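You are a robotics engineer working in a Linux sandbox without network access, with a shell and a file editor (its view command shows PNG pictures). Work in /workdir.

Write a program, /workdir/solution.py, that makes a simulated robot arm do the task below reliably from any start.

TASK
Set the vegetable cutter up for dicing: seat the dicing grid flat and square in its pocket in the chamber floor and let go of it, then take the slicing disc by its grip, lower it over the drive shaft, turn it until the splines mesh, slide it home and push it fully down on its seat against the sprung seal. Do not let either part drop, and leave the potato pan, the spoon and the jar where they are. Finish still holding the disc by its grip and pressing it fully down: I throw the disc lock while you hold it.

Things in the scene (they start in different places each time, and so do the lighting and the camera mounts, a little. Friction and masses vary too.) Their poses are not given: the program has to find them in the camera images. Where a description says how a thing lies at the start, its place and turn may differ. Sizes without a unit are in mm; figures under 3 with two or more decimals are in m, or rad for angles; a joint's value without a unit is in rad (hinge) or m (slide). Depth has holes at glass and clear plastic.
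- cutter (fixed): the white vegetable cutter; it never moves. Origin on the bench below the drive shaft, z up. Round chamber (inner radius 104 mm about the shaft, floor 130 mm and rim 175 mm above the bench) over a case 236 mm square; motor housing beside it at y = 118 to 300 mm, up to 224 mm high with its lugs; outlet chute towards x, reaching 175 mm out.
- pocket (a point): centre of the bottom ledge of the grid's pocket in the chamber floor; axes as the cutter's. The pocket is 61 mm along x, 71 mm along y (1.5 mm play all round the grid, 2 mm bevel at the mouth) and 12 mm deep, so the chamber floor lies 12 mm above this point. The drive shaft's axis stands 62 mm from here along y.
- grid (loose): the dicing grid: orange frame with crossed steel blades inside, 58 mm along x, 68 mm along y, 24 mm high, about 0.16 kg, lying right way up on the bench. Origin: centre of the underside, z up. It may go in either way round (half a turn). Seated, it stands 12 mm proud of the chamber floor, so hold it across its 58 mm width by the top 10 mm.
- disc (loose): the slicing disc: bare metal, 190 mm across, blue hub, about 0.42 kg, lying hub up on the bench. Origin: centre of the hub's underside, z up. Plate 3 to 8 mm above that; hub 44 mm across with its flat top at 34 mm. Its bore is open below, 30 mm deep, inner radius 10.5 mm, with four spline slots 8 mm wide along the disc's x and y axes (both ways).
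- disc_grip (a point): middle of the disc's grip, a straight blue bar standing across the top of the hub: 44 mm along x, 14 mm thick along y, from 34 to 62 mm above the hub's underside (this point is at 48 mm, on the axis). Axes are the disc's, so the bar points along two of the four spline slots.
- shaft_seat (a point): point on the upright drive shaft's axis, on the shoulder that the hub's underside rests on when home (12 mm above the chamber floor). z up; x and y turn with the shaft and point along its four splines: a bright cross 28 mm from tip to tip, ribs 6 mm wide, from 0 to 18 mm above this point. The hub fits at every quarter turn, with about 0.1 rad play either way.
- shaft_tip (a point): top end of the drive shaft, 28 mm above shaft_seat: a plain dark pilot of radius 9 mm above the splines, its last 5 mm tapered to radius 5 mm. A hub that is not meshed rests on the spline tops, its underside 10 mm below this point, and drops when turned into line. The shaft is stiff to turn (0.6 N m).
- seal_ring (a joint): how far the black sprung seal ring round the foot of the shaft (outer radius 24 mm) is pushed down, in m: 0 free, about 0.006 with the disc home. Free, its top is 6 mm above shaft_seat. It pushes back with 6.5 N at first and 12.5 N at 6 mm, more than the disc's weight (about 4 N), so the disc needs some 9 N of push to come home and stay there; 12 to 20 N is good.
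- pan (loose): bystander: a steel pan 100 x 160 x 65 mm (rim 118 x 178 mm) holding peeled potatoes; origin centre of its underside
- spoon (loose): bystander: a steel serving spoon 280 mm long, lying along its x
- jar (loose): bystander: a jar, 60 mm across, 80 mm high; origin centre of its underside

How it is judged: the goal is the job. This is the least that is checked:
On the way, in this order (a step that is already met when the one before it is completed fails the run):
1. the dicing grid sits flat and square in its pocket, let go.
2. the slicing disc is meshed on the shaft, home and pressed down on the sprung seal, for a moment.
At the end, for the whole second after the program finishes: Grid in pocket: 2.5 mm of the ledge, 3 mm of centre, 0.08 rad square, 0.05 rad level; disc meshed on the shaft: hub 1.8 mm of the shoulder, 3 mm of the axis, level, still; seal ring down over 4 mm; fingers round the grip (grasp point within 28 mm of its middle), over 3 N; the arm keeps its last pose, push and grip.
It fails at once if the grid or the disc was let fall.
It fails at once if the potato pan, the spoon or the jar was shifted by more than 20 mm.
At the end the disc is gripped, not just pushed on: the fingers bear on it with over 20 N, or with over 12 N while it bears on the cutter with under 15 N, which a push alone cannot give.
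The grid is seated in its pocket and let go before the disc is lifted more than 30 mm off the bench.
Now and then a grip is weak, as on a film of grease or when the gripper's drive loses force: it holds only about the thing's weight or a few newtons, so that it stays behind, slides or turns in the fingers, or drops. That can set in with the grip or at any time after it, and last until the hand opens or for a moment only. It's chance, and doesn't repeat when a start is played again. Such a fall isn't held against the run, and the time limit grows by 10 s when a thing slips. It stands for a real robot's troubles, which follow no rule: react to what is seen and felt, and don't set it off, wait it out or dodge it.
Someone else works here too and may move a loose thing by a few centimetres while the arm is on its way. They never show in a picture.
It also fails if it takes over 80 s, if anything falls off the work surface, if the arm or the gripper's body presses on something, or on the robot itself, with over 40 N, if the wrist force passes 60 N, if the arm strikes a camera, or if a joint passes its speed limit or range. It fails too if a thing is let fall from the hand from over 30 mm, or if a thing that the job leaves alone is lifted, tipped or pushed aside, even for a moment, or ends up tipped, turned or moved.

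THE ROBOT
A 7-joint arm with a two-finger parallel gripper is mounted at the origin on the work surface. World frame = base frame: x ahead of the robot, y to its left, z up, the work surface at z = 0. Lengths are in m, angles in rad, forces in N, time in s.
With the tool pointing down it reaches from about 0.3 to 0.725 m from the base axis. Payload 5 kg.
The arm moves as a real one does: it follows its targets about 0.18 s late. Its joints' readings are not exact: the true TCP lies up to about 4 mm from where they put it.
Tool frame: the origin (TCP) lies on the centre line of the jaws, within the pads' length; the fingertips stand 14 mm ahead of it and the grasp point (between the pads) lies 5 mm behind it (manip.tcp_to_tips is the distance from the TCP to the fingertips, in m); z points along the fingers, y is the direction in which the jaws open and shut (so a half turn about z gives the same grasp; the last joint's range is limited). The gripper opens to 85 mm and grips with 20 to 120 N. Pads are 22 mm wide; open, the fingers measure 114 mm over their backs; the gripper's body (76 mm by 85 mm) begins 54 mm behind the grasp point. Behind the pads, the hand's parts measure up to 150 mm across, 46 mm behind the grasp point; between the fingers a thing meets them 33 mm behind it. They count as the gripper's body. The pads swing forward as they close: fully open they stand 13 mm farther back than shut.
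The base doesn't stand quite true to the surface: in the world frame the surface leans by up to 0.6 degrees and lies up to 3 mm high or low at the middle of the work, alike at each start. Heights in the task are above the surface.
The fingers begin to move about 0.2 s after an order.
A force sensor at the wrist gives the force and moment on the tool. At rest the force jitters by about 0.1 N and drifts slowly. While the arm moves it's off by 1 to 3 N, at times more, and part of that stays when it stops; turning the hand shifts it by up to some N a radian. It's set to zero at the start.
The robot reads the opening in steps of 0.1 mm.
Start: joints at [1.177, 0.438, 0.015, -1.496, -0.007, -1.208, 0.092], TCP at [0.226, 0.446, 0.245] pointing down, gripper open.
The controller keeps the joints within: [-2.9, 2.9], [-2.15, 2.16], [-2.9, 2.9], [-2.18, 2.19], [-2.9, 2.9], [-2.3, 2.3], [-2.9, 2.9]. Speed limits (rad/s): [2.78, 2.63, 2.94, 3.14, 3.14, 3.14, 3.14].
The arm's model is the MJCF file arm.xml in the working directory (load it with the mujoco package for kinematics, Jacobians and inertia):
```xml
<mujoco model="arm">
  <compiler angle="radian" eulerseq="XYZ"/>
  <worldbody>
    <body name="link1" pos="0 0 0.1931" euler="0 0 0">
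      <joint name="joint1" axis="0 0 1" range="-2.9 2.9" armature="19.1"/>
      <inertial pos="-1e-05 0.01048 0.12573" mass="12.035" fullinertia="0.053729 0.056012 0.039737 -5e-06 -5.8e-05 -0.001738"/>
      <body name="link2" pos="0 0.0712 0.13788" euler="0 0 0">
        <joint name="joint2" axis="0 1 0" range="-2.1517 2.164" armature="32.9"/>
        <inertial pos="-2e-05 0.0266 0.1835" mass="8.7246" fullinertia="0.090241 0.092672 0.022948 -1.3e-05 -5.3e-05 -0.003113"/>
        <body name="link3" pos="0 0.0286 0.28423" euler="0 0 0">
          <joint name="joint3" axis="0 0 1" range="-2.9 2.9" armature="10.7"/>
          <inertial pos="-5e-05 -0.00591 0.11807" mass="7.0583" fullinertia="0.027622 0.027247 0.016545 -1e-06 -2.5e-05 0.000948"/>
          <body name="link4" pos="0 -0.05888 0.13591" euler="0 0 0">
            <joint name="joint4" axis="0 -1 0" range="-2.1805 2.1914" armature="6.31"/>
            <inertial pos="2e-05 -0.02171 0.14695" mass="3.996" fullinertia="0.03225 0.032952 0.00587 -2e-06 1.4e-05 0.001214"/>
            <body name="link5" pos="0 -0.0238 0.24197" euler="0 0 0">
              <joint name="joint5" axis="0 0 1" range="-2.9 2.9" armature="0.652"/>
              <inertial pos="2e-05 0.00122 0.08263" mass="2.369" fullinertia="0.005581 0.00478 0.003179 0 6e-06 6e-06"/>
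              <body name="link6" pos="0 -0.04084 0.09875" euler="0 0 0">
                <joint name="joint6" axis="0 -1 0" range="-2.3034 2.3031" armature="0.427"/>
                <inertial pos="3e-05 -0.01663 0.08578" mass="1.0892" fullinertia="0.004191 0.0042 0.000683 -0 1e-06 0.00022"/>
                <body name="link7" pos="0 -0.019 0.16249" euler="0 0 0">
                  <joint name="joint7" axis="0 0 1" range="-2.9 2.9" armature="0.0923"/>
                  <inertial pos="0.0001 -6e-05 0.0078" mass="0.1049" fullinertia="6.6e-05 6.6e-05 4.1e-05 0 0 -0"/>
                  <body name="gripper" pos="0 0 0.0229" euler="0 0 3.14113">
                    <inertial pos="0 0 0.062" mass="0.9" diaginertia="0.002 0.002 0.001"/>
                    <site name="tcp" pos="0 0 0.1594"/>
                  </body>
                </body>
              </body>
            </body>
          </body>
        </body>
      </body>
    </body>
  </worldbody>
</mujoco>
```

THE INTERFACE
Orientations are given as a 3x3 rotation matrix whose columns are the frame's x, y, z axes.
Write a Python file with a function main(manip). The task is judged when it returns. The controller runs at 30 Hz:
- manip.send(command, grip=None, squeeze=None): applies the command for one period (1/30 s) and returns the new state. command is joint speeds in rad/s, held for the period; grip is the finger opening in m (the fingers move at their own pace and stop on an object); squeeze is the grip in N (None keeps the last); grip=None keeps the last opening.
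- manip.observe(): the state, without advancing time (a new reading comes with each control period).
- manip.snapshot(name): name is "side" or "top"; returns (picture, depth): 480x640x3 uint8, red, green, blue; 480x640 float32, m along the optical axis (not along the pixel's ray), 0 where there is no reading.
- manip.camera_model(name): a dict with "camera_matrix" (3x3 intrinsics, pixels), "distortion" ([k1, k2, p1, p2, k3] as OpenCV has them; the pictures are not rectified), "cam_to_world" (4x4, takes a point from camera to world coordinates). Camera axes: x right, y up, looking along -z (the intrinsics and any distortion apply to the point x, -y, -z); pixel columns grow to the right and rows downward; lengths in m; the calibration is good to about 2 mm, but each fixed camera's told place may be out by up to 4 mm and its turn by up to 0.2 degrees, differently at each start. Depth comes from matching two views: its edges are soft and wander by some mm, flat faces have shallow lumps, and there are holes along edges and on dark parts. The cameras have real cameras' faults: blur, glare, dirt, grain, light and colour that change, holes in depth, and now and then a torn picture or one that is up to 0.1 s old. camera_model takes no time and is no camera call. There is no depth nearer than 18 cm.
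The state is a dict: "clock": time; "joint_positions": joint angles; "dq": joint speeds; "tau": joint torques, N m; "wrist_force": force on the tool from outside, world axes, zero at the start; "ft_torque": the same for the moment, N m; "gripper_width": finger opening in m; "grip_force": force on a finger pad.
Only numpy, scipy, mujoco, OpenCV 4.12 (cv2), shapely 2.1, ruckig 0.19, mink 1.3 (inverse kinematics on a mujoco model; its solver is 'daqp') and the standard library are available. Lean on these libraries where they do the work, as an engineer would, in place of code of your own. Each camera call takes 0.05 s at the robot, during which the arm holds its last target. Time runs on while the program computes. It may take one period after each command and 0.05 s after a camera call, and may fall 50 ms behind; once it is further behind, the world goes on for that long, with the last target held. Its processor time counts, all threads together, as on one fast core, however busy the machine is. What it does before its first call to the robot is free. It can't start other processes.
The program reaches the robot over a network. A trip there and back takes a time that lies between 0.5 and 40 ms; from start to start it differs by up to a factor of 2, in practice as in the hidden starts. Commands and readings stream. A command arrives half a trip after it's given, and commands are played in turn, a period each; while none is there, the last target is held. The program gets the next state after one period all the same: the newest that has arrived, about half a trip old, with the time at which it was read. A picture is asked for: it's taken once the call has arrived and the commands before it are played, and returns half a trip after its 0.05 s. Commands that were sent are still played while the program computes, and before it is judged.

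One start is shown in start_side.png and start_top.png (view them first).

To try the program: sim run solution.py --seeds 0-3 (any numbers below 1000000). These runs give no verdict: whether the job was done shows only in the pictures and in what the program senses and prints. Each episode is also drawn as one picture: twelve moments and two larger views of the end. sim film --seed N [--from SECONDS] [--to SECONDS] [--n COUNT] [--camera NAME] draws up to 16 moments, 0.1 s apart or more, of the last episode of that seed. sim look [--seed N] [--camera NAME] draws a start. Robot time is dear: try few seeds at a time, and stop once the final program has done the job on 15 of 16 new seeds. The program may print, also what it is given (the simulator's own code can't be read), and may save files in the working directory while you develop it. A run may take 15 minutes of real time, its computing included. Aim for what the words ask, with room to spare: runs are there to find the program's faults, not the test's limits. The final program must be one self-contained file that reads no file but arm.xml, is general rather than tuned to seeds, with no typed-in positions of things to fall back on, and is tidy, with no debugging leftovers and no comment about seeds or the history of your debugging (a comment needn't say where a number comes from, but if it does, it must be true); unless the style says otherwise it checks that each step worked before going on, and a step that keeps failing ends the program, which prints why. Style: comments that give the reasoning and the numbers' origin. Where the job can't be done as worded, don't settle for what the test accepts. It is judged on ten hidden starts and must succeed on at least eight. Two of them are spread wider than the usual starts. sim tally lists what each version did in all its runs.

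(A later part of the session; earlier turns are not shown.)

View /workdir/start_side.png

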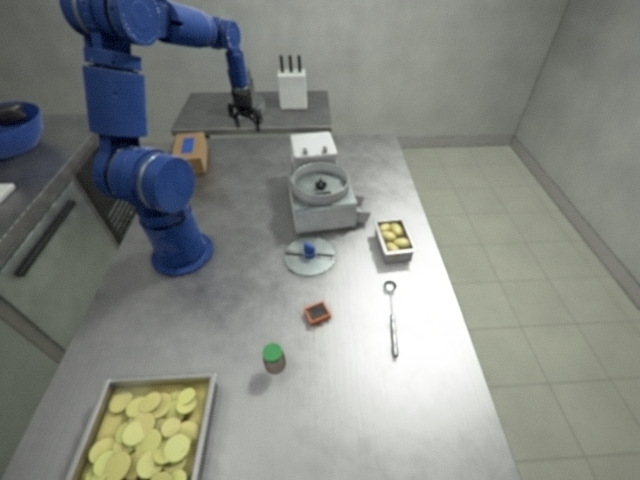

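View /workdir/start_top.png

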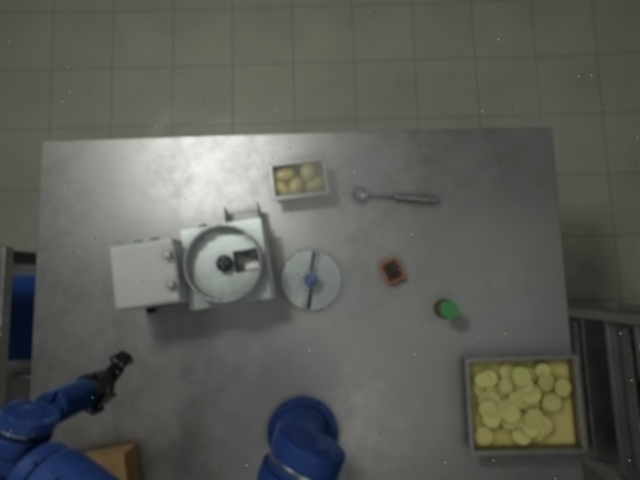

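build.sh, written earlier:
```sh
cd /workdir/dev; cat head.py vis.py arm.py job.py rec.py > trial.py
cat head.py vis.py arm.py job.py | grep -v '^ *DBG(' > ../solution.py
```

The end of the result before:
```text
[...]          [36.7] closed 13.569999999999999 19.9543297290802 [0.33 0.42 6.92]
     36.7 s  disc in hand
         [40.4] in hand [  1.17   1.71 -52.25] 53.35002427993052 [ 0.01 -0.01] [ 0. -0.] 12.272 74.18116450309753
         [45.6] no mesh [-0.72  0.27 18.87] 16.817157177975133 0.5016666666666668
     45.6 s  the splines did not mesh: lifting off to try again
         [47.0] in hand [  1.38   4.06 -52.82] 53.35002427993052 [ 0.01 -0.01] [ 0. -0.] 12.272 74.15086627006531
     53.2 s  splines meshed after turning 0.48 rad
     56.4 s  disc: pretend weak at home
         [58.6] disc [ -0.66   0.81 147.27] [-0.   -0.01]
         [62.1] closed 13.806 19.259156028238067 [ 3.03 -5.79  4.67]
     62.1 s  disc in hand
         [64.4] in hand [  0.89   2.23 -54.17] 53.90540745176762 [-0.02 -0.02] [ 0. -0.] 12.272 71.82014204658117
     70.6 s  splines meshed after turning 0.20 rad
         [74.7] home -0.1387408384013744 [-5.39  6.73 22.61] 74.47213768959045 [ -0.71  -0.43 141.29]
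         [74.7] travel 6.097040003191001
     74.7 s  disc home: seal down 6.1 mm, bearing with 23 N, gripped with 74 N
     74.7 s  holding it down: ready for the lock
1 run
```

```bash
cd /workdir && sh dev/build.sh; wc -l solution.py; sed -n 1,420p solution.py
```

```bash
cd /workdir && sed -n 421,800p solution.py
```

```bash
cd /workdir && sed -n '801,$p' solution.py
```

```text
1115 solution.py
"""Set the vegetable cutter up for dicing: grid into its pocket, then the disc onto the shaft.

The cameras and the joint readings together are out by more than the parts' play, so the cameras
only bring the hand near. The grid is placed by feeling for the chamber wall with it, the disc by
seeing it and the chamber rim with the same camera, and both are seated under force control.
After a slip, or when a part has been moved, the hand withdraws, looks again and starts over.

Units are m, rad, N and s. Sizes of the parts and of the hand are those of the task description.
"""
from collections import deque
from dataclasses import dataclass

import cv2
import mink
import mujoco
import numpy as np
import ruckig
from scipy.optimize import least_squares
from scipy.spatial.transform import Rotation

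MM = 1e-3
DT = 1 / 30
UP = np.array([0.0, 0.0, 1.0])

# Cutter; heights are above the bench.
WALL_RADIUS = 104 * MM
CASE_HALF = 118 * MM
FLOOR, RIM, HOUSING = 130 * MM, 175 * MM, 224 * MM
LEDGE = FLOOR - 12 * MM
POCKET_Y = -62 * MM
SEAT = FLOOR + 12 * MM
SEAL_TOP, SPLINE_TOP, SHAFT_TIP = SEAT + 6 * MM, SEAT + 18 * MM, SEAT + 28 * MM

# Parts; heights are above their undersides.
GRID_HALF = np.array([29 * MM, 34 * MM])
GRID_HEIGHT = 24 * MM
DISC_RADIUS = 95 * MM
PLATE_TOP, HUB_TOP, BAR_TOP = 8 * MM, 34 * MM, 62 * MM
BAR_WIDTH = 14 * MM


class StepFailed(Exception):
    """A step did not work; the message says how that showed."""


def wrap(angle, period):
    """The angle nearest to zero that equals `angle` up to whole periods."""
    return (angle + period / 2) % period - period / 2


def turn(yaw):
    return Rotation.from_rotvec(yaw * UP).as_matrix()


def lean(tilt):
    """Rotation about a level axis, given by the x and y of its rotation vector."""
    return Rotation.from_rotvec([tilt[0], tilt[1], 0.0]).as_matrix()


def tilt_of(normal):
    """The tilt for which lean() takes the vertical to the unit vector `normal`."""
    axis = np.array([-normal[1], normal[0]])
    sine = np.linalg.norm(axis)
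    return axis * np.arctan2(sine, normal[2]) / max(sine, 1e-9)


def norm(vectors):
    return np.linalg.norm(vectors, axis=-1)


@dataclass
class Frame:
    """A place with a turn about its own z axis and a tilt of that axis from the vertical."""
    pos: np.ndarray
    yaw: float
    tilt: tuple = (0.0, 0.0)

    @property
    def axes(self):
        return lean(self.tilt) @ turn(self.yaw)

    def at(self, x=0.0, y=0.0, z=0.0):
        return self.pos + self.axes @ [x, y, z]

    def local(self, points):
        return (points - self.pos) @ self.axes


def raised(frame, z):
    return Frame(np.r_[frame.pos[:2], z], frame.yaw, frame.tilt)


def backed(frame, distance):
    return Frame(frame.at(z=distance), frame.yaw, frame.tilt)


# ---------------------------------------------------------------------------------- seeing

@dataclass
class View:
    """Per pixel: the 3-D point, its height above the bench (NaN without depth), and colours."""
    origin: np.ndarray
    rays: np.ndarray
    directions: np.ndarray
    points: np.ndarray
    height: np.ndarray
    level: np.ndarray
    orange: np.ndarray
    blue: np.ndarray

    def near(self, centre, radius):
        """Mask of the pixels whose points lie within `radius` of `centre`, seen from above."""
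        return np.hypot(self.points[..., 0] - centre[0], self.points[..., 1] - centre[1]) < radius

    def window(self, point, half):
        """Index of the square of pixels, `half` to each side, in which `point` is seen."""
        towards = (point - self.origin).astype(np.float32)
        row, column = np.unravel_index((self.directions @ towards).argmax(), self.height.shape)
        return np.s_[max(row - half, 0):row + half + 1, max(column - half, 0):column + half + 1]

    def on_plane(self, mask, point, normal=UP):
        """Where the masked pixels' rays meet a plane: unlike depth, this is not soft at edges."""
        rays = self.rays[mask].reshape(-1, 3)
        return self.origin + rays * ((point - self.origin) @ normal / (rays @ normal))[:, None]


def fit_plane(points, bands):
    """Fit z = a x + b y + c, each round keeping the points within the next band of the last fit."""
    design = np.c_[points[:, :2], np.ones(len(points))]
    plane = np.array([0.0, 0.0, np.median(points[:, 2])])
    for band in bands:
        keep = np.abs(points[:, 2] - design @ plane) < band
        plane = np.linalg.lstsq(design[keep], points[keep, 2], rcond=None)[0]
    return plane


def fit_circle(points, centre, radius):
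    """Centre of a circle through 2-D points; the radius is a first guess, as soft edges change it."""
    def misfit(p):
        return np.r_[norm(points - p[:2]) - p[2], p[2] - radius]
    return least_squares(misfit, [*centre, radius], loss="cauchy", f_scale=2 * MM).x[:2]


def border(inside, outside):
    """The pixels of `inside` that have a neighbour in `outside`."""
    return inside & cv2.dilate(outside.astype(np.uint8), np.ones((3, 3), np.uint8)).astype(bool)


def blobs(mask, least):
    """Masks of the connected regions of at least `least` pixels."""
    count, labels, stats, _ = cv2.connectedComponentsWithStats(mask.astype(np.uint8))
    return [labels == i for i in range(1, count) if stats[i, cv2.CC_STAT_AREA] >= least]


class Camera:
    def __init__(self, manip, name):
        self.manip, self.name = manip, name
        model = manip.camera_model(name)
        pose = np.asarray(model["cam_to_world"])
        pixels = np.mgrid[:480, :640][::-1].reshape(2, -1).T.astype(np.float32)
        flat = cv2.undistortPoints(pixels[:, None], np.asarray(model["camera_matrix"]),
                                   np.asarray(model["distortion"])).reshape(480, 640, 2)
        rays = np.dstack([flat[..., 0], -flat[..., 1], -np.ones((480, 640))]) @ pose[:3, :3].T
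        self.rays, self.origin = rays.astype(np.float32), pose[:3, 3].astype(np.float32)
        self.directions = self.rays / norm(self.rays)[..., None]
        self.bench = None  # plane z = a x + b y + c, from the first look

    def bench_z(self, point):
        return float(self.bench @ [point[0], point[1], 1.0])

    def look(self):
        """The median of three pictures, which outvotes a torn or stale one and passing holes."""
        shots = [self.manip.snapshot(self.name) for _ in range(3)]
        rgb, depth = (np.maximum(np.minimum(a, b), np.minimum(np.maximum(a, b), c))
                      for a, b, c in zip(*shots))
        points = self.origin + self.rays * np.where(depth > 0, depth, np.nan)[..., None]
        x, y, z = points.transpose(2, 0, 1)
        reach = np.hypot(x, y)
        points[~((reach > 0.2) & (reach < 0.95) & (x > 0.0))] = np.nan  # not the robot's foot
        if self.bench is None:
            self.bench = fit_plane(points[np.abs(z) < 0.02][::7], [0.02, 0.008, 0.005])
        a, b, c = self.bench.astype(np.float32)
        height = z - (a * x + b * y + c)

        # The bench is grey, so its colour is the light's. Colours are taken relative to
        # brightness; the offset of 10 grey levels keeps grain in the dark from counting.
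        grey = rgb[np.abs(height) < 0.004][::7]
        white = np.median(grey[grey.max(axis=1) <= np.percentile(grey.max(axis=1), 70)], axis=0)
        balanced = rgb * (white.mean() / white).astype(np.float32)
        red, green, blue = cv2.split(cv2.GaussianBlur(balanced, (0, 0), 0.8))
        level = (red + green + blue) / 3 + 10
        # Yellow (the potatoes) is rich in green over blue, which is counted against orange.
        orange = (red - green - 0.4 * np.maximum(green - blue, 0)) / level
        return View(self.origin, self.rays, self.directions, points, height,
                    level, orange, (blue - red) / level)


def find_cutter(view, camera):
    """The cutter's frame: the rim gives the shaft's axis, the housing and the case the turn."""
    cell = 4 * MM
    corner = np.array([0.0, -1.0])

    def seen_at(low, high):
        cells = ((view.points[(view.height > low) & (view.height < high), :2] - corner) / cell)
        image = np.zeros((250, 500), np.float32)
        image[tuple(cells.astype(int).T)] = 1
        return image

    # Coarse: a ring at the rim's height round a disc at the floor's.
    mid_wall = WALL_RADIUS + 3 * MM
    radius = np.hypot(*np.mgrid[-30:31, -30:31]) * cell
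    ring, disc = np.abs(radius - mid_wall) < cell, radius < 0.09
    score = (cv2.filter2D(seen_at(RIM - 0.012, RIM + 0.012), -1, ring / ring.sum())
             * cv2.filter2D(seen_at(FLOOR - 0.012, FLOOR + 0.012), -1, disc / disc.sum()))
    if score.max() < 0.15:
        raise StepFailed("the cutter's chamber is not to be seen")
    centre = corner + (np.array(np.unravel_index(score.argmax(), score.shape)) + 0.5) * cell
    rim = ((np.abs(view.height - RIM) < 8 * MM) & view.near(centre, mid_wall + 9 * MM)
           & ~view.near(centre, mid_wall - 9 * MM))
    centre = fit_circle(view.points[rim, :2], centre, mid_wall)
    base = np.r_[centre, camera.bench_z(centre)]

    # The housing tells which side is y; the case's three free edges then square the frame.
    tall = blobs((np.abs(view.height - HOUSING + 0.012) < 0.015) & view.near(centre, 0.33), 500)
    if not tall:
        raise StepFailed("the cutter's motor housing is not to be seen")
    towards = view.points[max(tall, key=np.sum), :2].mean(axis=0) - centre
    yaw = np.arctan2(towards[1], towards[0]) - np.pi / 2
    case = (view.height > FLOOR - 0.015) & (view.height < FLOOR + 0.01) & view.near(centre, 0.18)
    edge = border(case, ~(view.height > FLOOR - 0.015))
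    x, y, _ = Frame(base, yaw).local(view.on_plane(edge, base + FLOOR * UP)).T
    sides = [np.c_[along, across][(np.abs(across - CASE_HALF) < 0.01) & (np.abs(along) < 0.105)]
             for along, across in ((-y, x), (-x, -y), (y, -x))]
    sides = np.vstack([side - side.mean(axis=0) for side in sides if len(side) > 20])
    skew = least_squares(lambda k: sides[:, 1] - k * sides[:, 0], 0.0,
                         loss="cauchy", f_scale=2 * MM).x[0]
    return Frame(base, yaw + skew)


def find_splines(view, cutter):
    """Yaw of the splines, whose four bright tips make a fourfold ripple round the pilot."""
    centre = cutter.at(z=SPLINE_TOP)
    window = view.window(centre, 9)
    place = (view.on_plane(window, centre) - centre)[:, :2] @ [1, 1j] / MM
    inside = np.abs(place) < 19  # on the black seal ring, clear of its blurred edge
    place, radius = place[inside], np.abs(place[inside])
    ripple = np.exp(-((radius - 11.5) / 4) ** 2) * (place / radius) ** 4  # tips: 9 to 14 mm out
    rings = [np.exp(-((radius - middle) / 4.5) ** 2) for middle in (0, 6, 11.5, 17, 22)]
    terms = np.array([ripple.real, ripple.imag, place.real, place.imag, *rings]).T
    weights = np.linalg.lstsq(terms, view.level[window].ravel()[inside], rcond=None)[0]
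    return np.arctan2(weights[1], weights[0]) / 4


def fit_grid(view, patch):
    """The grid's frame at an orange patch, and how ill a frame lying face up fits it (0 to 1).

    Colour gives the outline and depth the plane it lies in; each is refined from the other.
    """
    around = cv2.dilate(patch.astype(np.uint8), np.ones((7, 7), np.uint8)) > 0
    rays = view.rays[around].astype(float)
    tint = (view.orange * view.level)[around]
    # The frame is two pixels wide and its depth wanders, so take the highest reading near by;
    # on the bench that was still 4 mm low.
    crest = cv2.dilate(np.nan_to_num(view.points[..., 2], nan=-1.0), np.ones((3, 3), np.uint8))
    crest = crest[around] + 4 * MM

    def outline(p, face):
        """How far outside the grid's outline each pixel looks, in the plane of `face`."""
        eye, along = face.local(view.origin), rays @ face.axes
        place = (eye[:2] - along[:, :2] * (eye[2] / along[:, 2])[:, None]) @ [1, 1j]
        place = (place - complex(*p[:2])) * np.exp(-1j * p[2])
        return np.maximum(np.abs(place.real) - GRID_HALF[0], np.abs(place.imag) - GRID_HALF[1])

    def misfit(p, face):
        # Seen at a slant, the orange is the walls as well: a band part way down, which the
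        # camera blurs by about 12 mm and which is lit more on one side than on the other.
        band = np.exp(-((outline(p, backed(face, -8 * MM)) + 3.5 * MM) / (12 * MM)) ** 2)
        terms = np.c_[band, band[:, None] * (rays - rays.mean(axis=0))[:, :2], np.ones(len(band))]
        return terms @ np.linalg.lstsq(terms, tint, rcond=None)[0] - tint

    middle = np.nanmedian(view.points[patch], axis=0)
    face = Frame(view.on_plane(patch, middle + 5 * MM * UP).mean(axis=0), 0.0)
    yaw = np.radians(cv2.minAreaRect(view.on_plane(patch, middle)[:, :2].astype(np.float32))[2])
    for turns in ([0, np.pi / 2], [0, np.pi / 2], [0]):
        fits = [least_squares(misfit, [0, 0, yaw + extra], args=[face], ftol=1e-3,
                              x_scale=[MM, MM, 0.03]) for extra in turns]
        best = min(fits, key=lambda fit: fit.cost)
        yaw = best.x[2]
        band = (np.abs(outline(best.x, face) + 2.5 * MM) < 2 * MM) & (crest > -0.5)
        centre = face.at(*best.x[:2])
        if band.sum() < 20:
            return face, 1.0
        tops = view.origin + rays[band] * ((crest[band] - view.origin[2]) / rays[band, 2])[:, None]
        design = np.c_[tops[:, :2] - centre[:2], np.ones(len(tops))]
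        a, b, z = least_squares(lambda plane: design @ plane - tops[:, 2],
                                [0, 0, np.median(tops[:, 2])], loss="cauchy", f_scale=3 * MM).x
        centre += (centre - view.origin) * (z - centre[2]) / (centre[2] - view.origin[2])
        face = Frame(centre, 0.0, tilt_of(np.array([-a, -b, 1.0]) / norm([a, b, 1.0])))
    inside = outline(best.x, face)
    if tint[inside < -22 * MM].mean() > tint[np.abs(inside + 5 * MM) < 3 * MM].mean():
        return face, 1.0  # orange right through: not the face with the blades
    return Frame(face.at(z=-GRID_HEIGHT), yaw, face.tilt), best.fun.var() / tint.var()


def find_grid(view):
    """The grid's frame, wherever it lies: the most orange patch of its size and shape."""
    orange = np.where(view.height < 0.26, view.orange, 0)
    for _ in range(4):
        # Each patch is cut at half its own peak, so glare or a tint on the bench does not join it.
        strength = cv2.blur(orange, (5, 5))
        peak = np.unravel_index(strength.argmax(), strength.shape)
        strong = cv2.morphologyEx((strength > 0.45 * strength[peak]).astype(np.uint8),
                                  cv2.MORPH_CLOSE, np.ones((5, 5), np.uint8))
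        labels = cv2.connectedComponents(strong)[1]
        patch = labels == labels[peak]
        if 150 < patch.sum() < 1200:  # the grid's face covers 400 to 550 pixels
            grid, misfit = fit_grid(view, patch)
            if misfit < 0.55 and norm(grid.tilt) < 0.6:  # any steeper, it is standing on edge
                return grid
        orange[cv2.dilate(patch.astype(np.uint8), np.ones((7, 7), np.uint8)) > 0] = 0
    raise StepFailed("the grid is not to be seen lying face up")


def grid_is_seated(view, cutter):
    """Whether there is orange all round the pocket, and no end of the frame standing too high."""
    pocket = cutter.at(y=POCKET_Y, z=FLOOR + 8 * MM)
    window = view.window(pocket, 24)
    x, y, _ = Frame(pocket, cutter.yaw).local(view.on_plane(window, pocket)).T
    orange, height = view.orange[window].ravel(), view.height[window].ravel()
    sides = [np.median(orange[(np.abs(across - half + 5 * MM) < 3 * MM) & (np.abs(along) < 0.02)])
             for across, along, half in ((x, y, GRID_HALF[0]), (-x, y, GRID_HALF[0]),
                                         (y, x, GRID_HALF[1]), (-y, x, GRID_HALF[1]))]
    # Only the long sides are clear of the soft edges of the rim and of the seal ring.
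    floor = np.nanmedian(height[(np.abs(np.abs(x) - 0.045) < 8 * MM) & (np.abs(y - 0.015) < 0.015)])
    ends = [np.nanpercentile(height[(np.abs(across - GRID_HALF[0]) < 6 * MM)
                                    & (np.abs(y - end) < 10 * MM)], 85) - floor
            for across in (x, -x) for end in (-12 * MM, 22 * MM)]
    # The thin frame reads some 6 mm low: seated it read 2 to 10 mm proud, and caught on the
    # pocket's mouth it stands 10 mm higher.
    return min(sides) > 0.03 and np.nanmax(ends) < 13 * MM


def fit_plate(view, guess):
    """The disc's frame (without its turn) from the plate's face and edge, given a rough one."""
    local = guess.local(view.points[view.near(guess.pos, DISC_RADIUS)])
    radius = norm(local[:, :2])
    face = local[(radius > 0.03) & (radius < 0.08) & (np.abs(local[:, 2] - PLATE_TOP) < 0.03)]
    if len(face) < 300:
        raise StepFailed("the disc's plate is not where it should be")
    a, b, c = fit_plane(face, [0.03, 0.015, 0.008, 0.005, 0.004])
    normal = guess.axes @ [-a, -b, 1.0] / norm([a, b, 1.0])
    plate = Frame(guess.at(z=c), 0.0, tilt_of(normal))

    around = view.near(plate.pos, 0.16)
    above = np.zeros_like(view.height)
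    above[around] = plate.local(view.points[around])[:, 2]
    level = cv2.medianBlur(above, 3)
    edge = border(around & (np.abs(level) < PLATE_TOP / 2), level < -PLATE_TOP / 2)
    outline = plate.local(view.on_plane(edge, plate.pos, normal))[:, :2]
    outline = outline[np.abs(norm(outline) - DISC_RADIUS) < 0.02]
    if len(outline) < 50:
        raise StepFailed("too little of the disc's edge is to be seen")
    centre = fit_circle(outline, [0, 0], DISC_RADIUS - 4 * MM)  # its soft edge reads small
    return Frame(plate.at(*centre, -PLATE_TOP), 0.0, plate.tilt)


def find_disc(view):
    """The disc's frame, wherever it lies: a small blue patch with a plate round it."""
    for patch in sorted(blobs(view.blue > 0.2, 50), key=lambda m: -view.blue[m].mean()):
        hub = view.points[patch & (view.height < 0.3)].astype(float)
        if len(hub) < 0.7 * patch.sum() or np.ptp(hub[:, :2], axis=0).max() > 0.1:
            continue  # the arm is blue too, but large
        top = np.percentile(hub[:, 2], 92)
        middle = np.median(hub[hub[:, 2] > top - 0.035, :2], axis=0)
        try:
            disc = fit_plate(view, fit_plate(view, Frame(np.r_[middle, top - BAR_TOP], 0.0)))
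        except StepFailed:
            continue
        local = disc.local(view.points[view.near(disc.at(z=BAR_TOP), 0.035)])
        bar = local[np.abs(local[:, 2] - BAR_TOP) < 0.011, :2]
        if len(bar) > 20:
            along = np.linalg.eigh(np.cov(bar.T))[1][:, 1]
            return Frame(disc.pos, np.arctan2(along[1], along[0]), disc.tilt)
    raise StepFailed("the disc is not to be seen lying hub up")


def hand_fits(view, hand, tips, opening):
    """Whether nothing seen stands in the way of the hand, given its frame as the camera has it."""
    x, y, z = hand.local(view.points[view.near(hand.pos, 0.13)]).T
    x, outside = np.abs(x), np.abs(y) - opening / 2
    # The sizes of the description with some 4 mm to spare.
    fingers = (x < 15 * MM) & (outside > -MM) & (outside < 18 * MM) & (z > -tips)
    knuckles = (x < 22 * MM) & (outside < 36 * MM) & (z > 30 * MM)
    body = (x < 42 * MM) & (np.abs(y) < 47 * MM) & (z > 55 * MM)
    return (fingers | knuckles | body).sum() < 10


def has_moved(before, now, colour, top):
    """Whether the coloured part whose top was at `top` lies elsewhere now; the hand may be over it."""
    window, search = now.window(top, 20), now.window(top, 26)
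    hand = cv2.dilate((now.points[window][..., 2] > top[2] + 0.018).astype(np.uint8),
                      np.ones((5, 5), np.uint8))
    match = cv2.matchTemplate(getattr(before, colour)[search], getattr(now, colour)[window],
                              cv2.TM_CCOEFF_NORMED, mask=1 - hand)
    _, score, _, (column, row) = cv2.minMaxLoc(np.nan_to_num(match, posinf=0.0))
    shift = np.hypot(row + search[0].start - window[0].start,
                     column + search[1].start - window[1].start)
    return score < 0.6 or shift > 1.5  # pixels, of 3 to 5 mm each


# ---------------------------------------------------------------------------------- moving

HAND_DOWN = np.diag([1.0, -1.0, -1.0])  # tool axes in a hand Frame, whose z points up the wrist
FULL_OPEN = 85 * MM
LAG = 0.25  # the arm's 0.18 s, the network and a period

# The arm is stiff: meeting the bench at 5 mm/s gave 21 N, at 8 mm/s 37 N, at 15 mm/s over 60 N.
TOUCH_SPEED = 5 * MM
TOUCH_FORCE = 3.0  # ten times the sensor's noise in slow motion
SENSOR_BACK = 0.165  # from the TCP to the force sensor, as the moments of sideways touches show
```

```text

# Limits for reach, bearing, height, yaw and the two tilts.
SPEED = np.array([0.45, 1.0, 0.4, 1.8, 0.8, 0.8])
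ACCELERATION = np.array([1.2, 2.2, 1.2, 5.0, 2.5, 2.5])
JOINT_SPEED = 2.0  # three quarters of the slowest joint's limit


def to_polar(frame):
    x, y, z = frame.pos
    return [np.hypot(x, y), np.arctan2(y, x), z, frame.yaw, *frame.tilt]


def from_polar(state):
    reach, bearing, z, yaw, *tilt = state
    return Frame(np.array([reach * np.cos(bearing), reach * np.sin(bearing), z]), yaw, tilt)


class Arm:
    """Moves the hand, a Frame at the TCP whose jaws close along y, and feels with it."""

    def __init__(self, manip, model):
        self.manip = manip
        # The elbow stays bent; at the very end of its reach the hand tilts a little instead.
        model.jnt_range[3, 1] = -0.25
        self.commanded, self.measured = mink.Configuration(model), mink.Configuration(model)
        self.reach_task = mink.FrameTask("tcp", "site", position_cost=1.0, orientation_cost=0.1)
        # Joint 3 is the spare one. Held at zero, the same place always means the same posture.
        posture = mink.PostureTask(model, cost=[0, 0, 0.05, 0, 0, 0, 0], gain=0.05)
        posture.set_target(np.zeros(7))
        self.tasks = [self.reach_task, posture]
        self.limits = [mink.ConfigurationLimit(model, min_distance_from_limits=0.03)]

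        self.state = manip.observe()
        self.commanded.update(self.state["joint_positions"])
        self.target = Frame(np.zeros(3), self.state["joint_positions"][0])
        self.order = {}
        self.held = None  # finger opening on the part in hand
        self.least_grip = 0.0  # below this, that grip counts as failing
        self.grip_forces = deque(maxlen=10)  # a shorter dip that leaves the part in place is harmless
        self.unloaded_z = 0.0  # the height at which press() last met no force to speak of
        self.free_readings = []
        self.recent = deque(maxlen=6)
        self.turning_bias, self.zero, self.zero_moment = 0j, np.zeros(3), np.zeros(3)
        self.read()
        self.target = self.hand

    def read(self):
        self.measured.update(self.state["joint_positions"])
        tool = self.measured.get_transform_frame_to_world("tcp", "site")
        axes = tool.rotation().as_matrix() @ HAND_DOWN
        tilt = tilt_of(axes[:, 2])
        x_axis = lean(tilt).T @ axes[:, 0]
        yaw = self.target.yaw + wrap(np.arctan2(x_axis[1], x_axis[0]) - self.target.yaw, 2 * np.pi)
        self.hand = Frame(tool.translation().copy(), yaw, tilt)
        self.recent.append((self.state["wrist_force"], self.state["ft_torque"]))
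        self.grip_forces.append(self.state["grip_force"])

    @property
    def clock(self):
        return self.state["clock"]

    @property
    def width(self):
        return self.state["gripper_width"]

    def tips(self, width):
        """How far the fingertips stand ahead of the TCP at an opening.

        The pads swing on a link; 57.5 mm with its pivot 5.7 mm out gives the stated 13 mm.
        """
        def extent(opening):
            return np.sqrt((57.5 * MM) ** 2 - (opening / 2 - 5.7 * MM) ** 2)
        return self.manip.tcp_to_tips + extent(width) - extent(0.0)

    def unbiased(self, force):
        turning = self.turning_bias * np.exp(1j * self.hand.yaw)
        return force - np.array([turning.real, turning.imag, 0.0])

    @property
    def force(self):
        """Force on the hand from outside since the last tare."""
        return self.unbiased(self.state["wrist_force"]) - self.zero

    def tare(self):
        """Zero the force; the hand must be at rest and touch nothing.

        Part of the sensor's offset turns with the hand (8 N a radian was seen). That part is
        fitted to the readings from free travel, with level forces as complex numbers.
        """
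        if self.free_readings:
            headings, forces = np.array(self.free_readings).T
            headings = headings - headings.mean()
            self.turning_bias = np.vdot(headings, forces) / (np.vdot(headings, headings) + 0.3)
        force, self.zero_moment = np.mean(self.recent, axis=0)
        self.zero = self.unbiased(force)

    def bearing_point(self, depth):
        """Where, seen from above and from the TCP, a face `depth` below the TCP is borne up."""
        force, moment = np.mean(self.recent, axis=0)
        force, moment = self.unbiased(force) - self.zero, moment - self.zero_moment
        moment = moment - np.cross(-(SENSOR_BACK + depth) * self.hand.axes[:, 2], force)
        return np.array([-moment[1], moment[0]]) / max(force[2], 1.0)

    def step(self, target):
        """Head for `target` for one period."""
        self.target = target
        self.reach_task.set_target(mink.SE3.from_rotation_and_translation(
            mink.SO3.from_matrix(target.axes @ HAND_DOWN), target.pos))
        before = self.commanded.q
        for _ in range(2):
            self.commanded.integrate_inplace(mink.solve_ik(
                self.commanded, self.tasks, DT, "daqp", damping=1e-6, limits=self.limits), DT)
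        speeds = (self.commanded.q - before) / DT
        speeds /= max(1.0, np.abs(speeds).max() / JOINT_SPEED)
        self.commanded.update(before + speeds * DT)
        self.state = self.manip.send(speeds, **self.order)
        self.order = {}
        self.read()

    def nudge(self, shift):
        self.step(Frame(self.target.pos + shift, self.target.yaw, self.target.tilt))

    def check_hold(self):
        if self.held is None:
            return
        if abs(self.width - self.held) > 5 * MM:
            self.held = None
            raise StepFailed("the part slipped out of the fingers")
        if max(self.grip_forces) < self.least_grip:
            self.least_grip = 0.0
            raise StepFailed("the grip has gone weak")

    def wait(self, seconds):
        for _ in range(round(seconds / DT)):
            self.step(self.target)
            self.check_hold()

    def move(self, *goals, pace=1.0, free=False, squeeze=None):
        """Move through the goals, rounding the corners; `free` says that nothing is near.

        Planning in reach and bearing keeps long moves clear of the robot's own base.
        A `squeeze` is ordered as soon as the hand has begun to rise.
        """
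        start_z = self.hand.pos[2]
        planner, plan, out = ruckig.Ruckig(6, DT), ruckig.InputParameter(6), ruckig.OutputParameter(6)
        plan.current_position = to_polar(self.target)
        plan.max_velocity = SPEED * pace
        plan.max_acceleration = ACCELERATION * pace
        plan.max_jerk = 8 * ACCELERATION * pace
        # Round a corner each axis finishes as soon as it can, so a climb is not drawn out.
        plan.synchronization = (ruckig.Synchronization.Phase if len(goals) == 1
                                else ruckig.Synchronization.No)

        def advance():
            result = planner.update(plan, out)
            out.pass_to_input(plan)
            self.step(from_polar(out.new_position))
            return result == ruckig.Result.Working

        for goal in goals:
            plan.target_position = to_polar(goal)
            while advance():
                if squeeze and self.hand.pos[2] > start_z + 0.4 * MM:
                    self.order, squeeze = {"grip": 0.0, "squeeze": squeeze}, None
                if free:
                    self.free_readings.append((np.exp(1j * self.hand.yaw),
                                               complex(*self.state["wrist_force"][:2])))
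                try:
                    self.check_hold()
                except StepFailed:
                    plan.control_interface = ruckig.ControlInterface.Velocity
                    while advance():
                        pass
                    raise
                if goal is not goals[-1] and out.trajectory.duration - out.time < 0.25:
                    break

    def settle(self, tolerance=0.7 * MM, patience=0.5):
        """Wait for the arm to arrive, then creep off what joint friction has left (up to 1.5 mm)."""
        goal = self.target.pos
        self.wait(LAG + 0.05)
        for _ in range(round(patience / DT)):
            error = goal - self.hand.pos
            if norm(error) < tolerance:
                break
            self.nudge(2.0 * DT * error)

    def touch(self, direction, distance, speed=TOUCH_SPEED):
        """Creep along `direction`; return the hand's frame where contact began, or None."""
        began = self.hand
        for _ in range(int(np.ceil(distance / (speed * DT)))):
            self.nudge(direction * speed * DT)
            self.check_hold()
            if norm(self.force) < TOUCH_FORCE / 2 or self.force @ direction > 0:
                began = self.hand
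            elif norm(self.force) > TOUCH_FORCE:
                # The target runs ahead of the arm; take that lead back at once.
                self.step(Frame(began.pos - direction * MM, self.target.yaw, self.target.tilt))
                return began
        return None

    def press(self, push, spin=0.0):
        """For one period, go down ever slower as the force nears `push`, turning at `spin`.

        It never goes back up or sideways. In contact, joint friction swallows some 12 mm of a
        reversal and lets the joints go at different times, which only builds up force.
        """
        short = 1 - self.force[2] / push
        drop = 6 * MM * DT * np.clip(short, 0.2, 1.0) if short > 0 else 0.0
        self.step(Frame(self.target.pos - drop * UP, self.target.yaw + spin * DT, self.target.tilt))
        self.check_hold()
        if self.force[2] < 4.5:  # less than the seal's first 6.5 N
            self.unloaded_z = self.hand.pos[2]

    def fingers(self, width, squeeze=None, wait=True):
        """Order an opening, and wait until the fingers have come to rest."""
        self.held = None
        self.order = {"grip": width, "squeeze": squeeze}
        if wait:
            self.wait(0.2)  # their delay
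            widths = deque(maxlen=5)
            for _ in range(round(1.5 / DT)):
                self.step(self.target)
                widths.append(self.width)
                if len(widths) == widths.maxlen and np.ptp(widths) < 0.3 * MM:
                    break

    def easy_yaw(self, yaw, pos):
        """Of the two yaws that give the same grasp, the nearer one that joint 7 can well reach."""
        bearing = np.arctan2(pos[1], pos[0])
        options = bearing + wrap(yaw - bearing, np.pi) + np.pi * np.array([-1, 0, 1])
        options = options[np.abs(options - bearing) < 2.3]
        return options[np.abs(options - self.target.yaw).argmin()]


# ---------------------------------------------------------------------------------- the job

SAFE_Z = HOUSING + 40 * MM  # TCP height at which the empty hand clears everything
GRID_BITE = 9.5 * MM        # how much of the grid's height the pads take; 10 mm is allowed
# The pads swing forward as they squeeze: closing with 80 N pressed a part on the bench with up
# to 55 N. So the fingers close gently, and squeeze hard once the part is on its way up.
GENTLE, FIRM = 20.0, 70.0
WEAK_GRIP = 12.0            # well under the gripper's least setting
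HOME_FORCE = 17.0           # the least on seal and shoulder: the disc's 4 N and a push of 13 N
SWEEP = 0.5                 # how far the disc is turned in one try at meshing
ATTEMPTS = 5


class Job:
    def __init__(self, manip, model):
        self.top, self.side = Camera(manip, "top"), Camera(manip, "side")
        self.arm = Arm(manip, model)
        self.look()
        self.cutter = find_cutter(self.view, self.top)
        # What to add to a point seen by the top camera to get the arm's reading there.
        # To begin with, the bench's height is taken as the mean of what the two cameras say.
        self.offset = UP * (self.side.bench_z(self.cutter.pos) - self.cutter.pos[2]) / 2
        self.splines = find_splines(self.view, self.cutter)
        self.doubted = None  # where the side camera last said that a part no longer was
        self.bench_felt = False
        self.resting = None  # the hand's frame with the part in it standing on the bench
        self.engaged = False  # whether the part in hand is down in its place and can be left there

    def say(self, text):
        print(f"{self.arm.clock:5.1f} s  {text}")

    # ---- looking, fetching and putting down

    def look(self):
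        self.view, self.side_view = self.top.look(), self.side.look()

    def withdraw_and_look(self, *places):
        """Draw the hand in until it hides none of `places` from the top camera, and look."""
        arm = self.arm
        here = to_polar(arm.target)
        spots = [from_polar([0.31, bearing, 0.30, bearing + here[3] - here[1], 0, 0])
                 for bearing in np.linspace(-1.1, 1.1, 23)]

        def cost(spot):
            eye = self.top.origin
            hidden = (eye + (spot.pos - eye) * eye[2] / (eye[2] - spot.pos[2]))[:2]
            gap = min(norm(hidden - place[:2]) for place in places)
            return abs(to_polar(spot)[1] - here[1]) + 50 * max(0.23 - gap, 0.0)

        arm.move(raised(arm.target, max(here[2], SAFE_Z - 0.02)), min(spots, key=cost), free=True)
        arm.wait(0.1)
        self.look()

    def on_bench(self, part):
        """The part's frame set true on the bench if it lies there, else None."""
        z = self.top.bench_z(part.pos)
        if norm(np.array(part.tilt)) < 0.1 and part.pos[2] - z < 5 * MM:
            return Frame(np.r_[part.pos[:2], z], part.yaw)
        return None

    def approach(self, grasp, opening, colour, top):
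        """Go to just above a grasp; on the bench, check that the part's `top` is still there."""
        arm = self.arm
        hover = backed(grasp, 0.05)
        arm.fingers(opening, wait=False)
        height = max(SAFE_Z, hover.pos[2])
        arm.move(raised(arm.target, max(height, arm.target.pos[2])), raised(hover, height), hover,
                 free=True)
        arm.wait(LAG - 0.1)
        # The hand now hides the part from above, so the side camera looks; but not again where
        # the top camera has since shown its doubt to be false.
        overruled = self.doubted is not None and norm(self.doubted - top) < 4 * MM
        if top[2] < FLOOR and not overruled:
            if has_moved(self.side_view, self.side.look(), colour, top):
                self.doubted = top
                raise StepFailed("the part has been moved")
        arm.wait(0.1)
        arm.tare()

    def descend(self, grasp, careful):
        """Go down onto a grasp; if `careful`, feel the way past the part."""
        arm = self.arm
        if not careful:
            arm.move(grasp, pace=0.6)
            return
        arm.move(backed(grasp, 24 * MM), pace=0.4)
        arm.wait(LAG)
        up = grasp.axes[:, 2]
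        contact = arm.touch(-up, 24 * MM, 7 * MM)
        if contact and (contact.pos - grasp.pos) @ up > 4 * MM:
            raise StepFailed("the open hand met something on its way down")

    def confirm_grip(self, width):
        """Check that the closed fingers hold something `width` wide; grip afresh if weakly."""
        arm = self.arm
        if abs(arm.width - width) < 3 * MM and arm.state["grip_force"] < WEAK_GRIP:
            self.say("the grip is weak: gripping afresh")
            arm.fingers(width + 15 * MM)
            arm.fingers(0.0, GENTLE)
        if abs(arm.width - width) > 3 * MM:
            raise StepFailed(f"the fingers closed to {arm.width / MM:.1f} mm, not {width / MM:.0f}")
        arm.held, arm.least_grip = arm.width, WEAK_GRIP

    def carry(self, over, least_grip):
        """Lift the part a little and check the grip; then go straight up, and across."""
        arm = self.arm
        arm.move(raised(arm.target, arm.target.pos[2] + 25 * MM), pace=0.4, squeeze=FIRM)
        arm.wait(LAG)
        arm.least_grip = least_grip
        arm.check_hold()
        arm.move(raised(arm.target, max(over.pos[2], arm.target.pos[2] + 0.01)), over, free=True)

    def sink(self, push, lowest):
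        """Lower the part in hand until it bears with `push` and has stopped."""
        arm = self.arm
        heights = deque(maxlen=6)
        for _ in range(round(9 / DT)):
            # Rubbing on one side took up about a third of the sideways force.
            wanted = push + min(norm(arm.force[:2]) / 3, 3.0)
            arm.press(wanted)
            if arm.hand.pos[2] < lowest:
                raise StepFailed("the part met nothing where it should have")
            if arm.force[2] < wanted - 1.0:
                heights.clear()
            heights.append(arm.hand.pos[2])
            if len(heights) == heights.maxlen and np.ptp(heights) < 0.2 * MM:
                return
        raise StepFailed("the part did not come to rest")

    def step_aside(self, depth, distance):
        """The way off whatever bears the grid up: away from the edge that the moment points to."""
        bearing = self.arm.bearing_point(depth)
        return -distance * bearing / max(norm(bearing), 1e-6)

    def free_the_hand(self):
        """After a failed step: put a part that is still in hand back on the bench, and open."""
        arm = self.arm
        try:
            if arm.held is not None and not self.engaged and self.resting is not None:
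                arm.least_grip = 0.0
                if norm((arm.target.pos - self.resting.pos)[:2]) > 0.01:
                    self.carry(backed(self.resting, RIM + 35 * MM), least_grip=0.0)
                # It may hang lower in the fingers than it did, so the last of the way is felt.
                low = backed(self.resting, 28 * MM)
                if arm.target.pos[2] > low.pos[2]:
```

```text
                    arm.move(low, pace=0.8)
                arm.wait(LAG + 0.15)
                arm.tare()
                arm.touch(-UP, arm.target.pos[2] - self.resting.pos[2] + MM, 8 * MM)
        except StepFailed as failure:
            self.say(f"while putting it down: {failure}")
        if arm.width > 5 * MM:
            arm.fingers(np.clip(arm.width + 15 * MM, 40 * MM, FULL_OPEN))
        self.engaged = False

    # ---- the grid

    def pick_grid(self, grid):
        """Grip the grid across its width; return how far its underside is below the TCP."""
        arm = self.arm
        width, length = 2 * GRID_HALF
        flat = self.on_bench(grid)
        askew = not flat and norm(grid.tilt) > 0.12
        # The hand stays upright even over a tilted grid: leaning, it would foul the chamber's rim.
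        grid = flat or Frame(grid.at(z=GRID_HEIGHT) - GRID_HEIGHT * UP, grid.yaw)
        rise = GRID_HEIGHT - GRID_BITE + arm.tips(width)

        def hand_at(height):
            return Frame(grid.at(z=height) + self.offset, yaw)

        def fits(opening, tip_height):
            tips = arm.tips(opening)
            return hand_fits(self.view, Frame(grid.at(z=tip_height + tips), yaw), tips, opening)

        for across in (grid.yaw + np.pi / 2, grid.yaw):
            yaw = arm.easy_yaw(across, grid.pos)
            roomy = [opening for opening in (FULL_OPEN, 78 * MM) if fits(opening, 6 * MM)]
            opening = roomy[0] if roomy else 74 * MM
            self.approach(hand_at(rise), opening, "orange", grid.at(z=GRID_HEIGHT))
            if flat and roomy and not self.bench_felt:
                # The bite must be right to 1.5 mm, so the open fingers first feel for the bench.
                tips = arm.tips(opening)
                arm.move(hand_at(tips + 8 * MM), pace=0.6)
                arm.wait(LAG)
                contact = arm.touch(-UP, 20 * MM)
                if contact is None:
                    raise StepFailed("the bench is not where the camera saw it")
                self.offset[2] = contact.pos[2] - tips - grid.pos[2]
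                self.bench_felt = True
            self.descend(hand_at(rise), careful=not (flat and roomy))
            arm.settle()
            arm.fingers(0.0, GENTLE)
            if abs(arm.width - length) > 3 * MM:
                break
            self.say("that was the grid's length: turning the hand")
            arm.fingers(opening)
            self.doubted = grid.at(z=GRID_HEIGHT)  # it was the fingers that moved it
        self.confirm_grip(width)
        if flat:
            self.resting = arm.hand
        if askew:
            raise StepFailed("it lay askew, so it goes to the bench to be taken afresh")
        return grid.local(arm.hand.pos - self.offset)[2]

    def feel_for_shaft(self, spot, depth):
        """With the grid in hand, find the shaft's axis from where its corners meet the wall."""
        arm = self.arm
        # 53 mm from the shaft the grid has 12 mm to spare towards both pilot and wall. Its
        # underside at 166 mm is over the splines and well below the rim.
        y, z = -53 * MM, RIM - 9 * MM
        for _ in range(3):
            arm.move(spot(0, y, RIM + 5 * MM), pace=0.5)
            arm.wait(LAG)
            arm.tare()
            if not arm.touch(-UP, 14 * MM, 7 * MM):
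                break
            arm.wait(LAG)
            y += np.copysign(8 * MM, self.step_aside(depth, 1.0) @ self.cutter.axes[:2, 1])
            arm.move(backed(arm.target, 18 * MM), pace=0.6)
        else:
            raise StepFailed("the grid does not get into the chamber")
        corners = []
        for sign in (1, -1):
            if corners:
                arm.move(spot(-3 * MM, y, z), pace=0.3)
                arm.wait(LAG - 0.1)
            # The wall is met at a slant (33 degrees), so this speed is still gentle.
            contact = arm.touch(sign * self.cutter.axes[:, 0], 55 * MM, 13 * MM)
            if contact is None:
                raise StepFailed("the grid did not meet the chamber wall")
            corners.append(contact.at(z=-depth) + self.cutter.axes[:, :2] @ (GRID_HALF * [sign, -1]))
        half = (corners[0] - corners[1])[:2] / 2
        inward = np.array([-half[1], half[0]]) / norm(half)
        return corners[1][:2] + half + inward * np.sqrt((WALL_RADIUS + 1 * MM) ** 2 - half @ half)

    def seat_grid(self, grid):
        arm = self.arm
        rise = self.pick_grid(grid)
        pick_axis = arm.hand.axes[:2, 0]
        self.say("grid in hand")
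        base = self.cutter.pos + self.offset
        yaw = arm.easy_yaw(self.cutter.yaw + np.pi / 2, base)

        def spot(x, y, z):
            """The hand's frame for the middle of the grid's underside at a point of the cutter."""
            return Frame(base + self.cutter.axes @ [x, y, z + rise], yaw)

        # At full bite the pads read 78 N; with the grid slid out to their tips, 63 N or less.
        self.carry(spot(0, -53 * MM, RIM + 18 * MM), least_grip=FIRM)
        shaft = self.feel_for_shaft(spot, rise)
        error = shaft - base[:2]
        if norm(error) > 16 * MM:
            raise StepFailed("the wall was felt far from where it was seen")
        base[:2] = shaft

        arm.move(spot(0, POCKET_Y + 2 * MM, RIM - 9 * MM), pace=0.3)
        arm.least_grip = 0.0  # from here on the grid is best left to go on down, however weak the grip
        arm.move(spot(0, POCKET_Y, FLOOR + 7 * MM), pace=0.3)
        for _ in range(4):
            arm.settle()
            arm.tare()
            ledge = spot(0, POCKET_Y, LEDGE).pos
            self.sink(10.0, ledge[2] - 9 * MM)
            high = arm.hand.pos[2] - ledge[2]
            # The pocket's bevelled mouth is 10 to 12 mm above the ledge. Where the height leaves
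            # doubt, the ledge bears the grid about its middle and the mouth by an edge.
            if high < 5 * MM or (high < 8 * MM and norm(arm.bearing_point(rise)) < 15 * MM):
                break
            self.say("the grid is caught on the pocket's mouth")
            base[:2] += (arm.hand.pos - ledge)[:2] + self.step_aside(rise, 2.2 * MM)
            arm.move(backed(arm.target, 18 * MM), pace=0.6)
            arm.move(spot(0, POCKET_Y, FLOOR + 5 * MM), pace=0.3)
        else:
            raise StepFailed("the grid does not go into the pocket")
        arm.step(Frame(arm.hand.pos, yaw))
        arm.fingers(72 * MM)
        # The error felt is the camera's, less what the same error put into the grasp along the
        # pads. Directions in which the two cancel cannot be told, and are left alone.
        seen = np.eye(2) - np.outer(arm.hand.axes[:2, 0], pick_axis)
        self.offset[:2] += np.linalg.solve(seen.T @ seen + 0.15 * np.eye(2), seen.T @ error)
        # In height the disc lies about midway between the two places felt, bench and ledge. More
        # than 3 mm between those is not the arm's error but a grid that slid.
        share = np.clip(high, -3 * MM, 3 * MM) / 2
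        self.offset[2] += share
        self.cutter.pos[2] += share

    # ---- the disc

    def pick_disc(self, disc):
        """Grip the bar, fingertips 5 mm over the hub; return how far its underside is below the TCP."""
        arm = self.arm
        rise = HUB_TOP + 5 * MM + arm.tips(BAR_WIDTH)
        grasp = Frame(disc.at(z=rise) + self.offset, arm.easy_yaw(disc.yaw, disc.pos), disc.tilt)
        self.approach(grasp, 64 * MM, "blue", disc.at(z=BAR_TOP))
        self.descend(grasp, careful=norm(np.array(disc.tilt)) > 0)
        arm.wait(0.15)
        arm.fingers(0.0, GENTLE)
        self.confirm_grip(BAR_WIDTH)
        return disc.local(arm.hand.pos - self.offset)[2]

    def see_held_disc(self, rise):
        """The disc's frame as the top camera sees it, with the arm at rest."""
        arm = self.arm
        arm.wait(LAG + 0.15)
        view = self.top.look()
        arm.wait(DT)
        return fit_plate(view, Frame(arm.hand.at(z=-rise) - self.offset, 0.0))

    def aim_disc(self, yaw, rise):
        """The hand's frame that puts the hub just over the shaft's tip, and the hub's depth in hand.

        Seen by the same camera at nearly the same pixels, disc and rim share that camera's errors.
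        """
        arm = self.arm
        seen = self.see_held_disc(rise)
        in_hand = arm.hand.local(seen.pos + self.offset)
        if norm(seen.tilt - arm.hand.tilt) > 0.06:
            raise StepFailed("the disc has tipped in the fingers")
        if -in_hand[2] - rise > 4 * MM:
            self.say("the disc has slid down in the fingers")
            rise = -in_hand[2]
        tip = self.cutter.at(z=SHAFT_TIP + 2 * MM) + self.offset
        return Frame(tip - turn(yaw) @ [*in_hand[:2], -rise], yaw), rise

    def mesh(self, home, direction):
        """Press lightly and turn while the splines hold the hub up; whether it went down them."""
        arm = self.arm
        start = arm.target.yaw
        for _ in range(round(12 / DT)):
            height = SEAT + arm.hand.pos[2] - home
            # So low that fingers slid down onto an unmeshed hub (by 5 mm) cannot explain it.
            if height < SPLINE_TOP - 10 * MM:
                self.say(f"splines meshed after turning {abs(arm.target.yaw - start):.2f} rad")
                return True
            self.engaged = height < SPLINE_TOP + 6 * MM
            borne = arm.force[2] > 4.0
            if norm(arm.force) > 30.0 or abs(arm.target.yaw - start) > SWEEP:
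                return False
            # The force drops as the slots come into line. At 0.35 rad/s the hand runs on by
            # 0.09 rad after that, to the middle of their 0.2 rad of play. Half the shaft's
            # 0.6 N m means that they are in already.
            driving = abs(arm.state["ft_torque"][2] - arm.zero_moment[2]) > 0.3
            arm.press(12.0, 0.35 * direction if self.engaged and borne and not driving else 0.0)
        return False

    def seat_disc(self, disc):
        arm = self.arm
        flat = self.on_bench(disc)
        place = self.cutter.local(disc.pos)
        on_shaft = norm(place[:2]) < 6 * MM and place[2] < SPLINE_TOP + 4 * MM
        rise = self.pick_disc(flat or (Frame(disc.pos, disc.yaw) if on_shaft else disc))
        self.say("disc in hand")
        if flat:
            self.resting = arm.hand
        if on_shaft and place[2] < SPLINE_TOP - 6 * MM:
            self.splines = arm.hand.yaw  # it is meshed, and may have turned the shaft

        # The turn goes towards joint 7's middle. It starts a little short of where the splines
        # were seen, so that it passes through them even if that was a little off.
        base = self.cutter.pos + self.offset
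        bearing = np.arctan2(base[1], base[0])
        yaw = np.clip(arm.target.yaw, bearing - 1.5, bearing + 1.5)
        yaw += wrap(self.splines - yaw, np.pi / 2)
        direction = np.copysign(1, bearing - yaw)
        yaw -= direction * 0.17
        # High enough to clear the rim even if the bar slides down to the very fingertips.
        self.carry(Frame(base + (RIM + 35 * MM + rise) * UP, yaw), least_grip=GENTLE)

        start = None
        for _ in range(4):
            if start is None:
                start, rise = self.aim_disc(yaw, rise)
            arm.move(start, pace=0.4)
            arm.settle()
            arm.wait(0.1)
            arm.tare()
            home = base[2] + SEAT + rise
            if self.mesh(home, direction):
                break
            # The slots have only 1 mm of play sideways, less than the pilot's 1.5 mm; so if the
            # pilot is felt, the hub is off centre. If not, the splines are further round.
            side = arm.force * [1, 1, 0]
            self.say("the splines did not mesh: lifting off to try again")
            self.engaged = False
            clear = base[2] + RIM + 15 * MM + rise
            arm.move(raised(arm.target, clear), pace=0.4)
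            if norm(side) > 2.5:
                start = Frame(start.pos + 1.2 * MM * side / norm(side), yaw)
            else:
                start, yaw = None, yaw + direction * SWEEP
            arm.move(Frame(arm.target.pos, yaw))
        else:
            raise StepFailed("the splines do not mesh")

        self.engaged = True
        if rise > BAR_TOP:  # the grasp point would be near the 28 mm allowed from the bar's middle
            raise StepFailed("the grip has become too shallow to press with")
        self.sink(HOME_FORCE, home - 12 * MM)
        seen = self.cutter.local(self.see_held_disc(rise).pos)
        arm.wait(0.2)
        # Home is 6 mm down the seal's spring, and then a hard stop.
        travel = arm.unloaded_z - arm.hand.pos[2]
        if travel < 4.7 * MM or seen[2] - SEAT > 4 * MM:
            raise StepFailed("the disc stopped short of its seat")
        if arm.force[2] < 15.0:
            raise StepFailed("the push did not last")
        self.say(f"disc home: seal down {travel / MM:.1f} mm, bearing with {arm.force[2]:.0f} N, "
                 f"gripped with {arm.state['grip_force']:.0f} N")

    # ---- the whole

    def place_grid(self, disc):
        last_seen = self.cutter.pos
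        for _ in range(ATTEMPTS):
            try:
                grid = find_grid(self.view)
                last_seen = grid.pos
                # A second opinion, before the hand disturbs a grid that is seated after all.
                x, y, z = self.cutter.local(grid.pos)
                if np.hypot(x, y - POCKET_Y) < 8 * MM and z < LEDGE + 4 * MM and norm(grid.tilt) < 0.08:
                    return
                self.seat_grid(grid)
                next_place = disc.pos
            except StepFailed as failure:
                self.say(f"grid: {failure}")
                self.free_the_hand()
                next_place = last_seen
            self.withdraw_and_look(self.arm.hand.pos, next_place)
            if grid_is_seated(self.view, self.cutter):
                return
        raise StepFailed(f"the grid is not seated after {ATTEMPTS} attempts")

    def place_disc(self, disc):
        self.resting = None
        for _ in range(ATTEMPTS):
            try:
                disc = find_disc(self.view)
                self.seat_disc(disc)
                return
            except StepFailed as failure:
                self.say(f"disc: {failure}")
                self.free_the_hand()
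            self.withdraw_and_look(self.arm.hand.pos, disc.pos)
        raise StepFailed(f"the disc is not home after {ATTEMPTS} attempts")

    def run(self):
        disc = find_disc(self.view)
        self.place_grid(disc)
        self.say("grid seated and let go")
        self.place_disc(disc)
        self.say("holding it down: ready for the lock")


def main(manip):
    cv2.setNumThreads(1)  # processor time counts, and idle threads would add to it
    model = mujoco.MjModel.from_xml_path("arm.xml")
    try:
        Job(manip, model).run()
    except StepFailed as failure:
        print(f"Stopped: {failure}")
```

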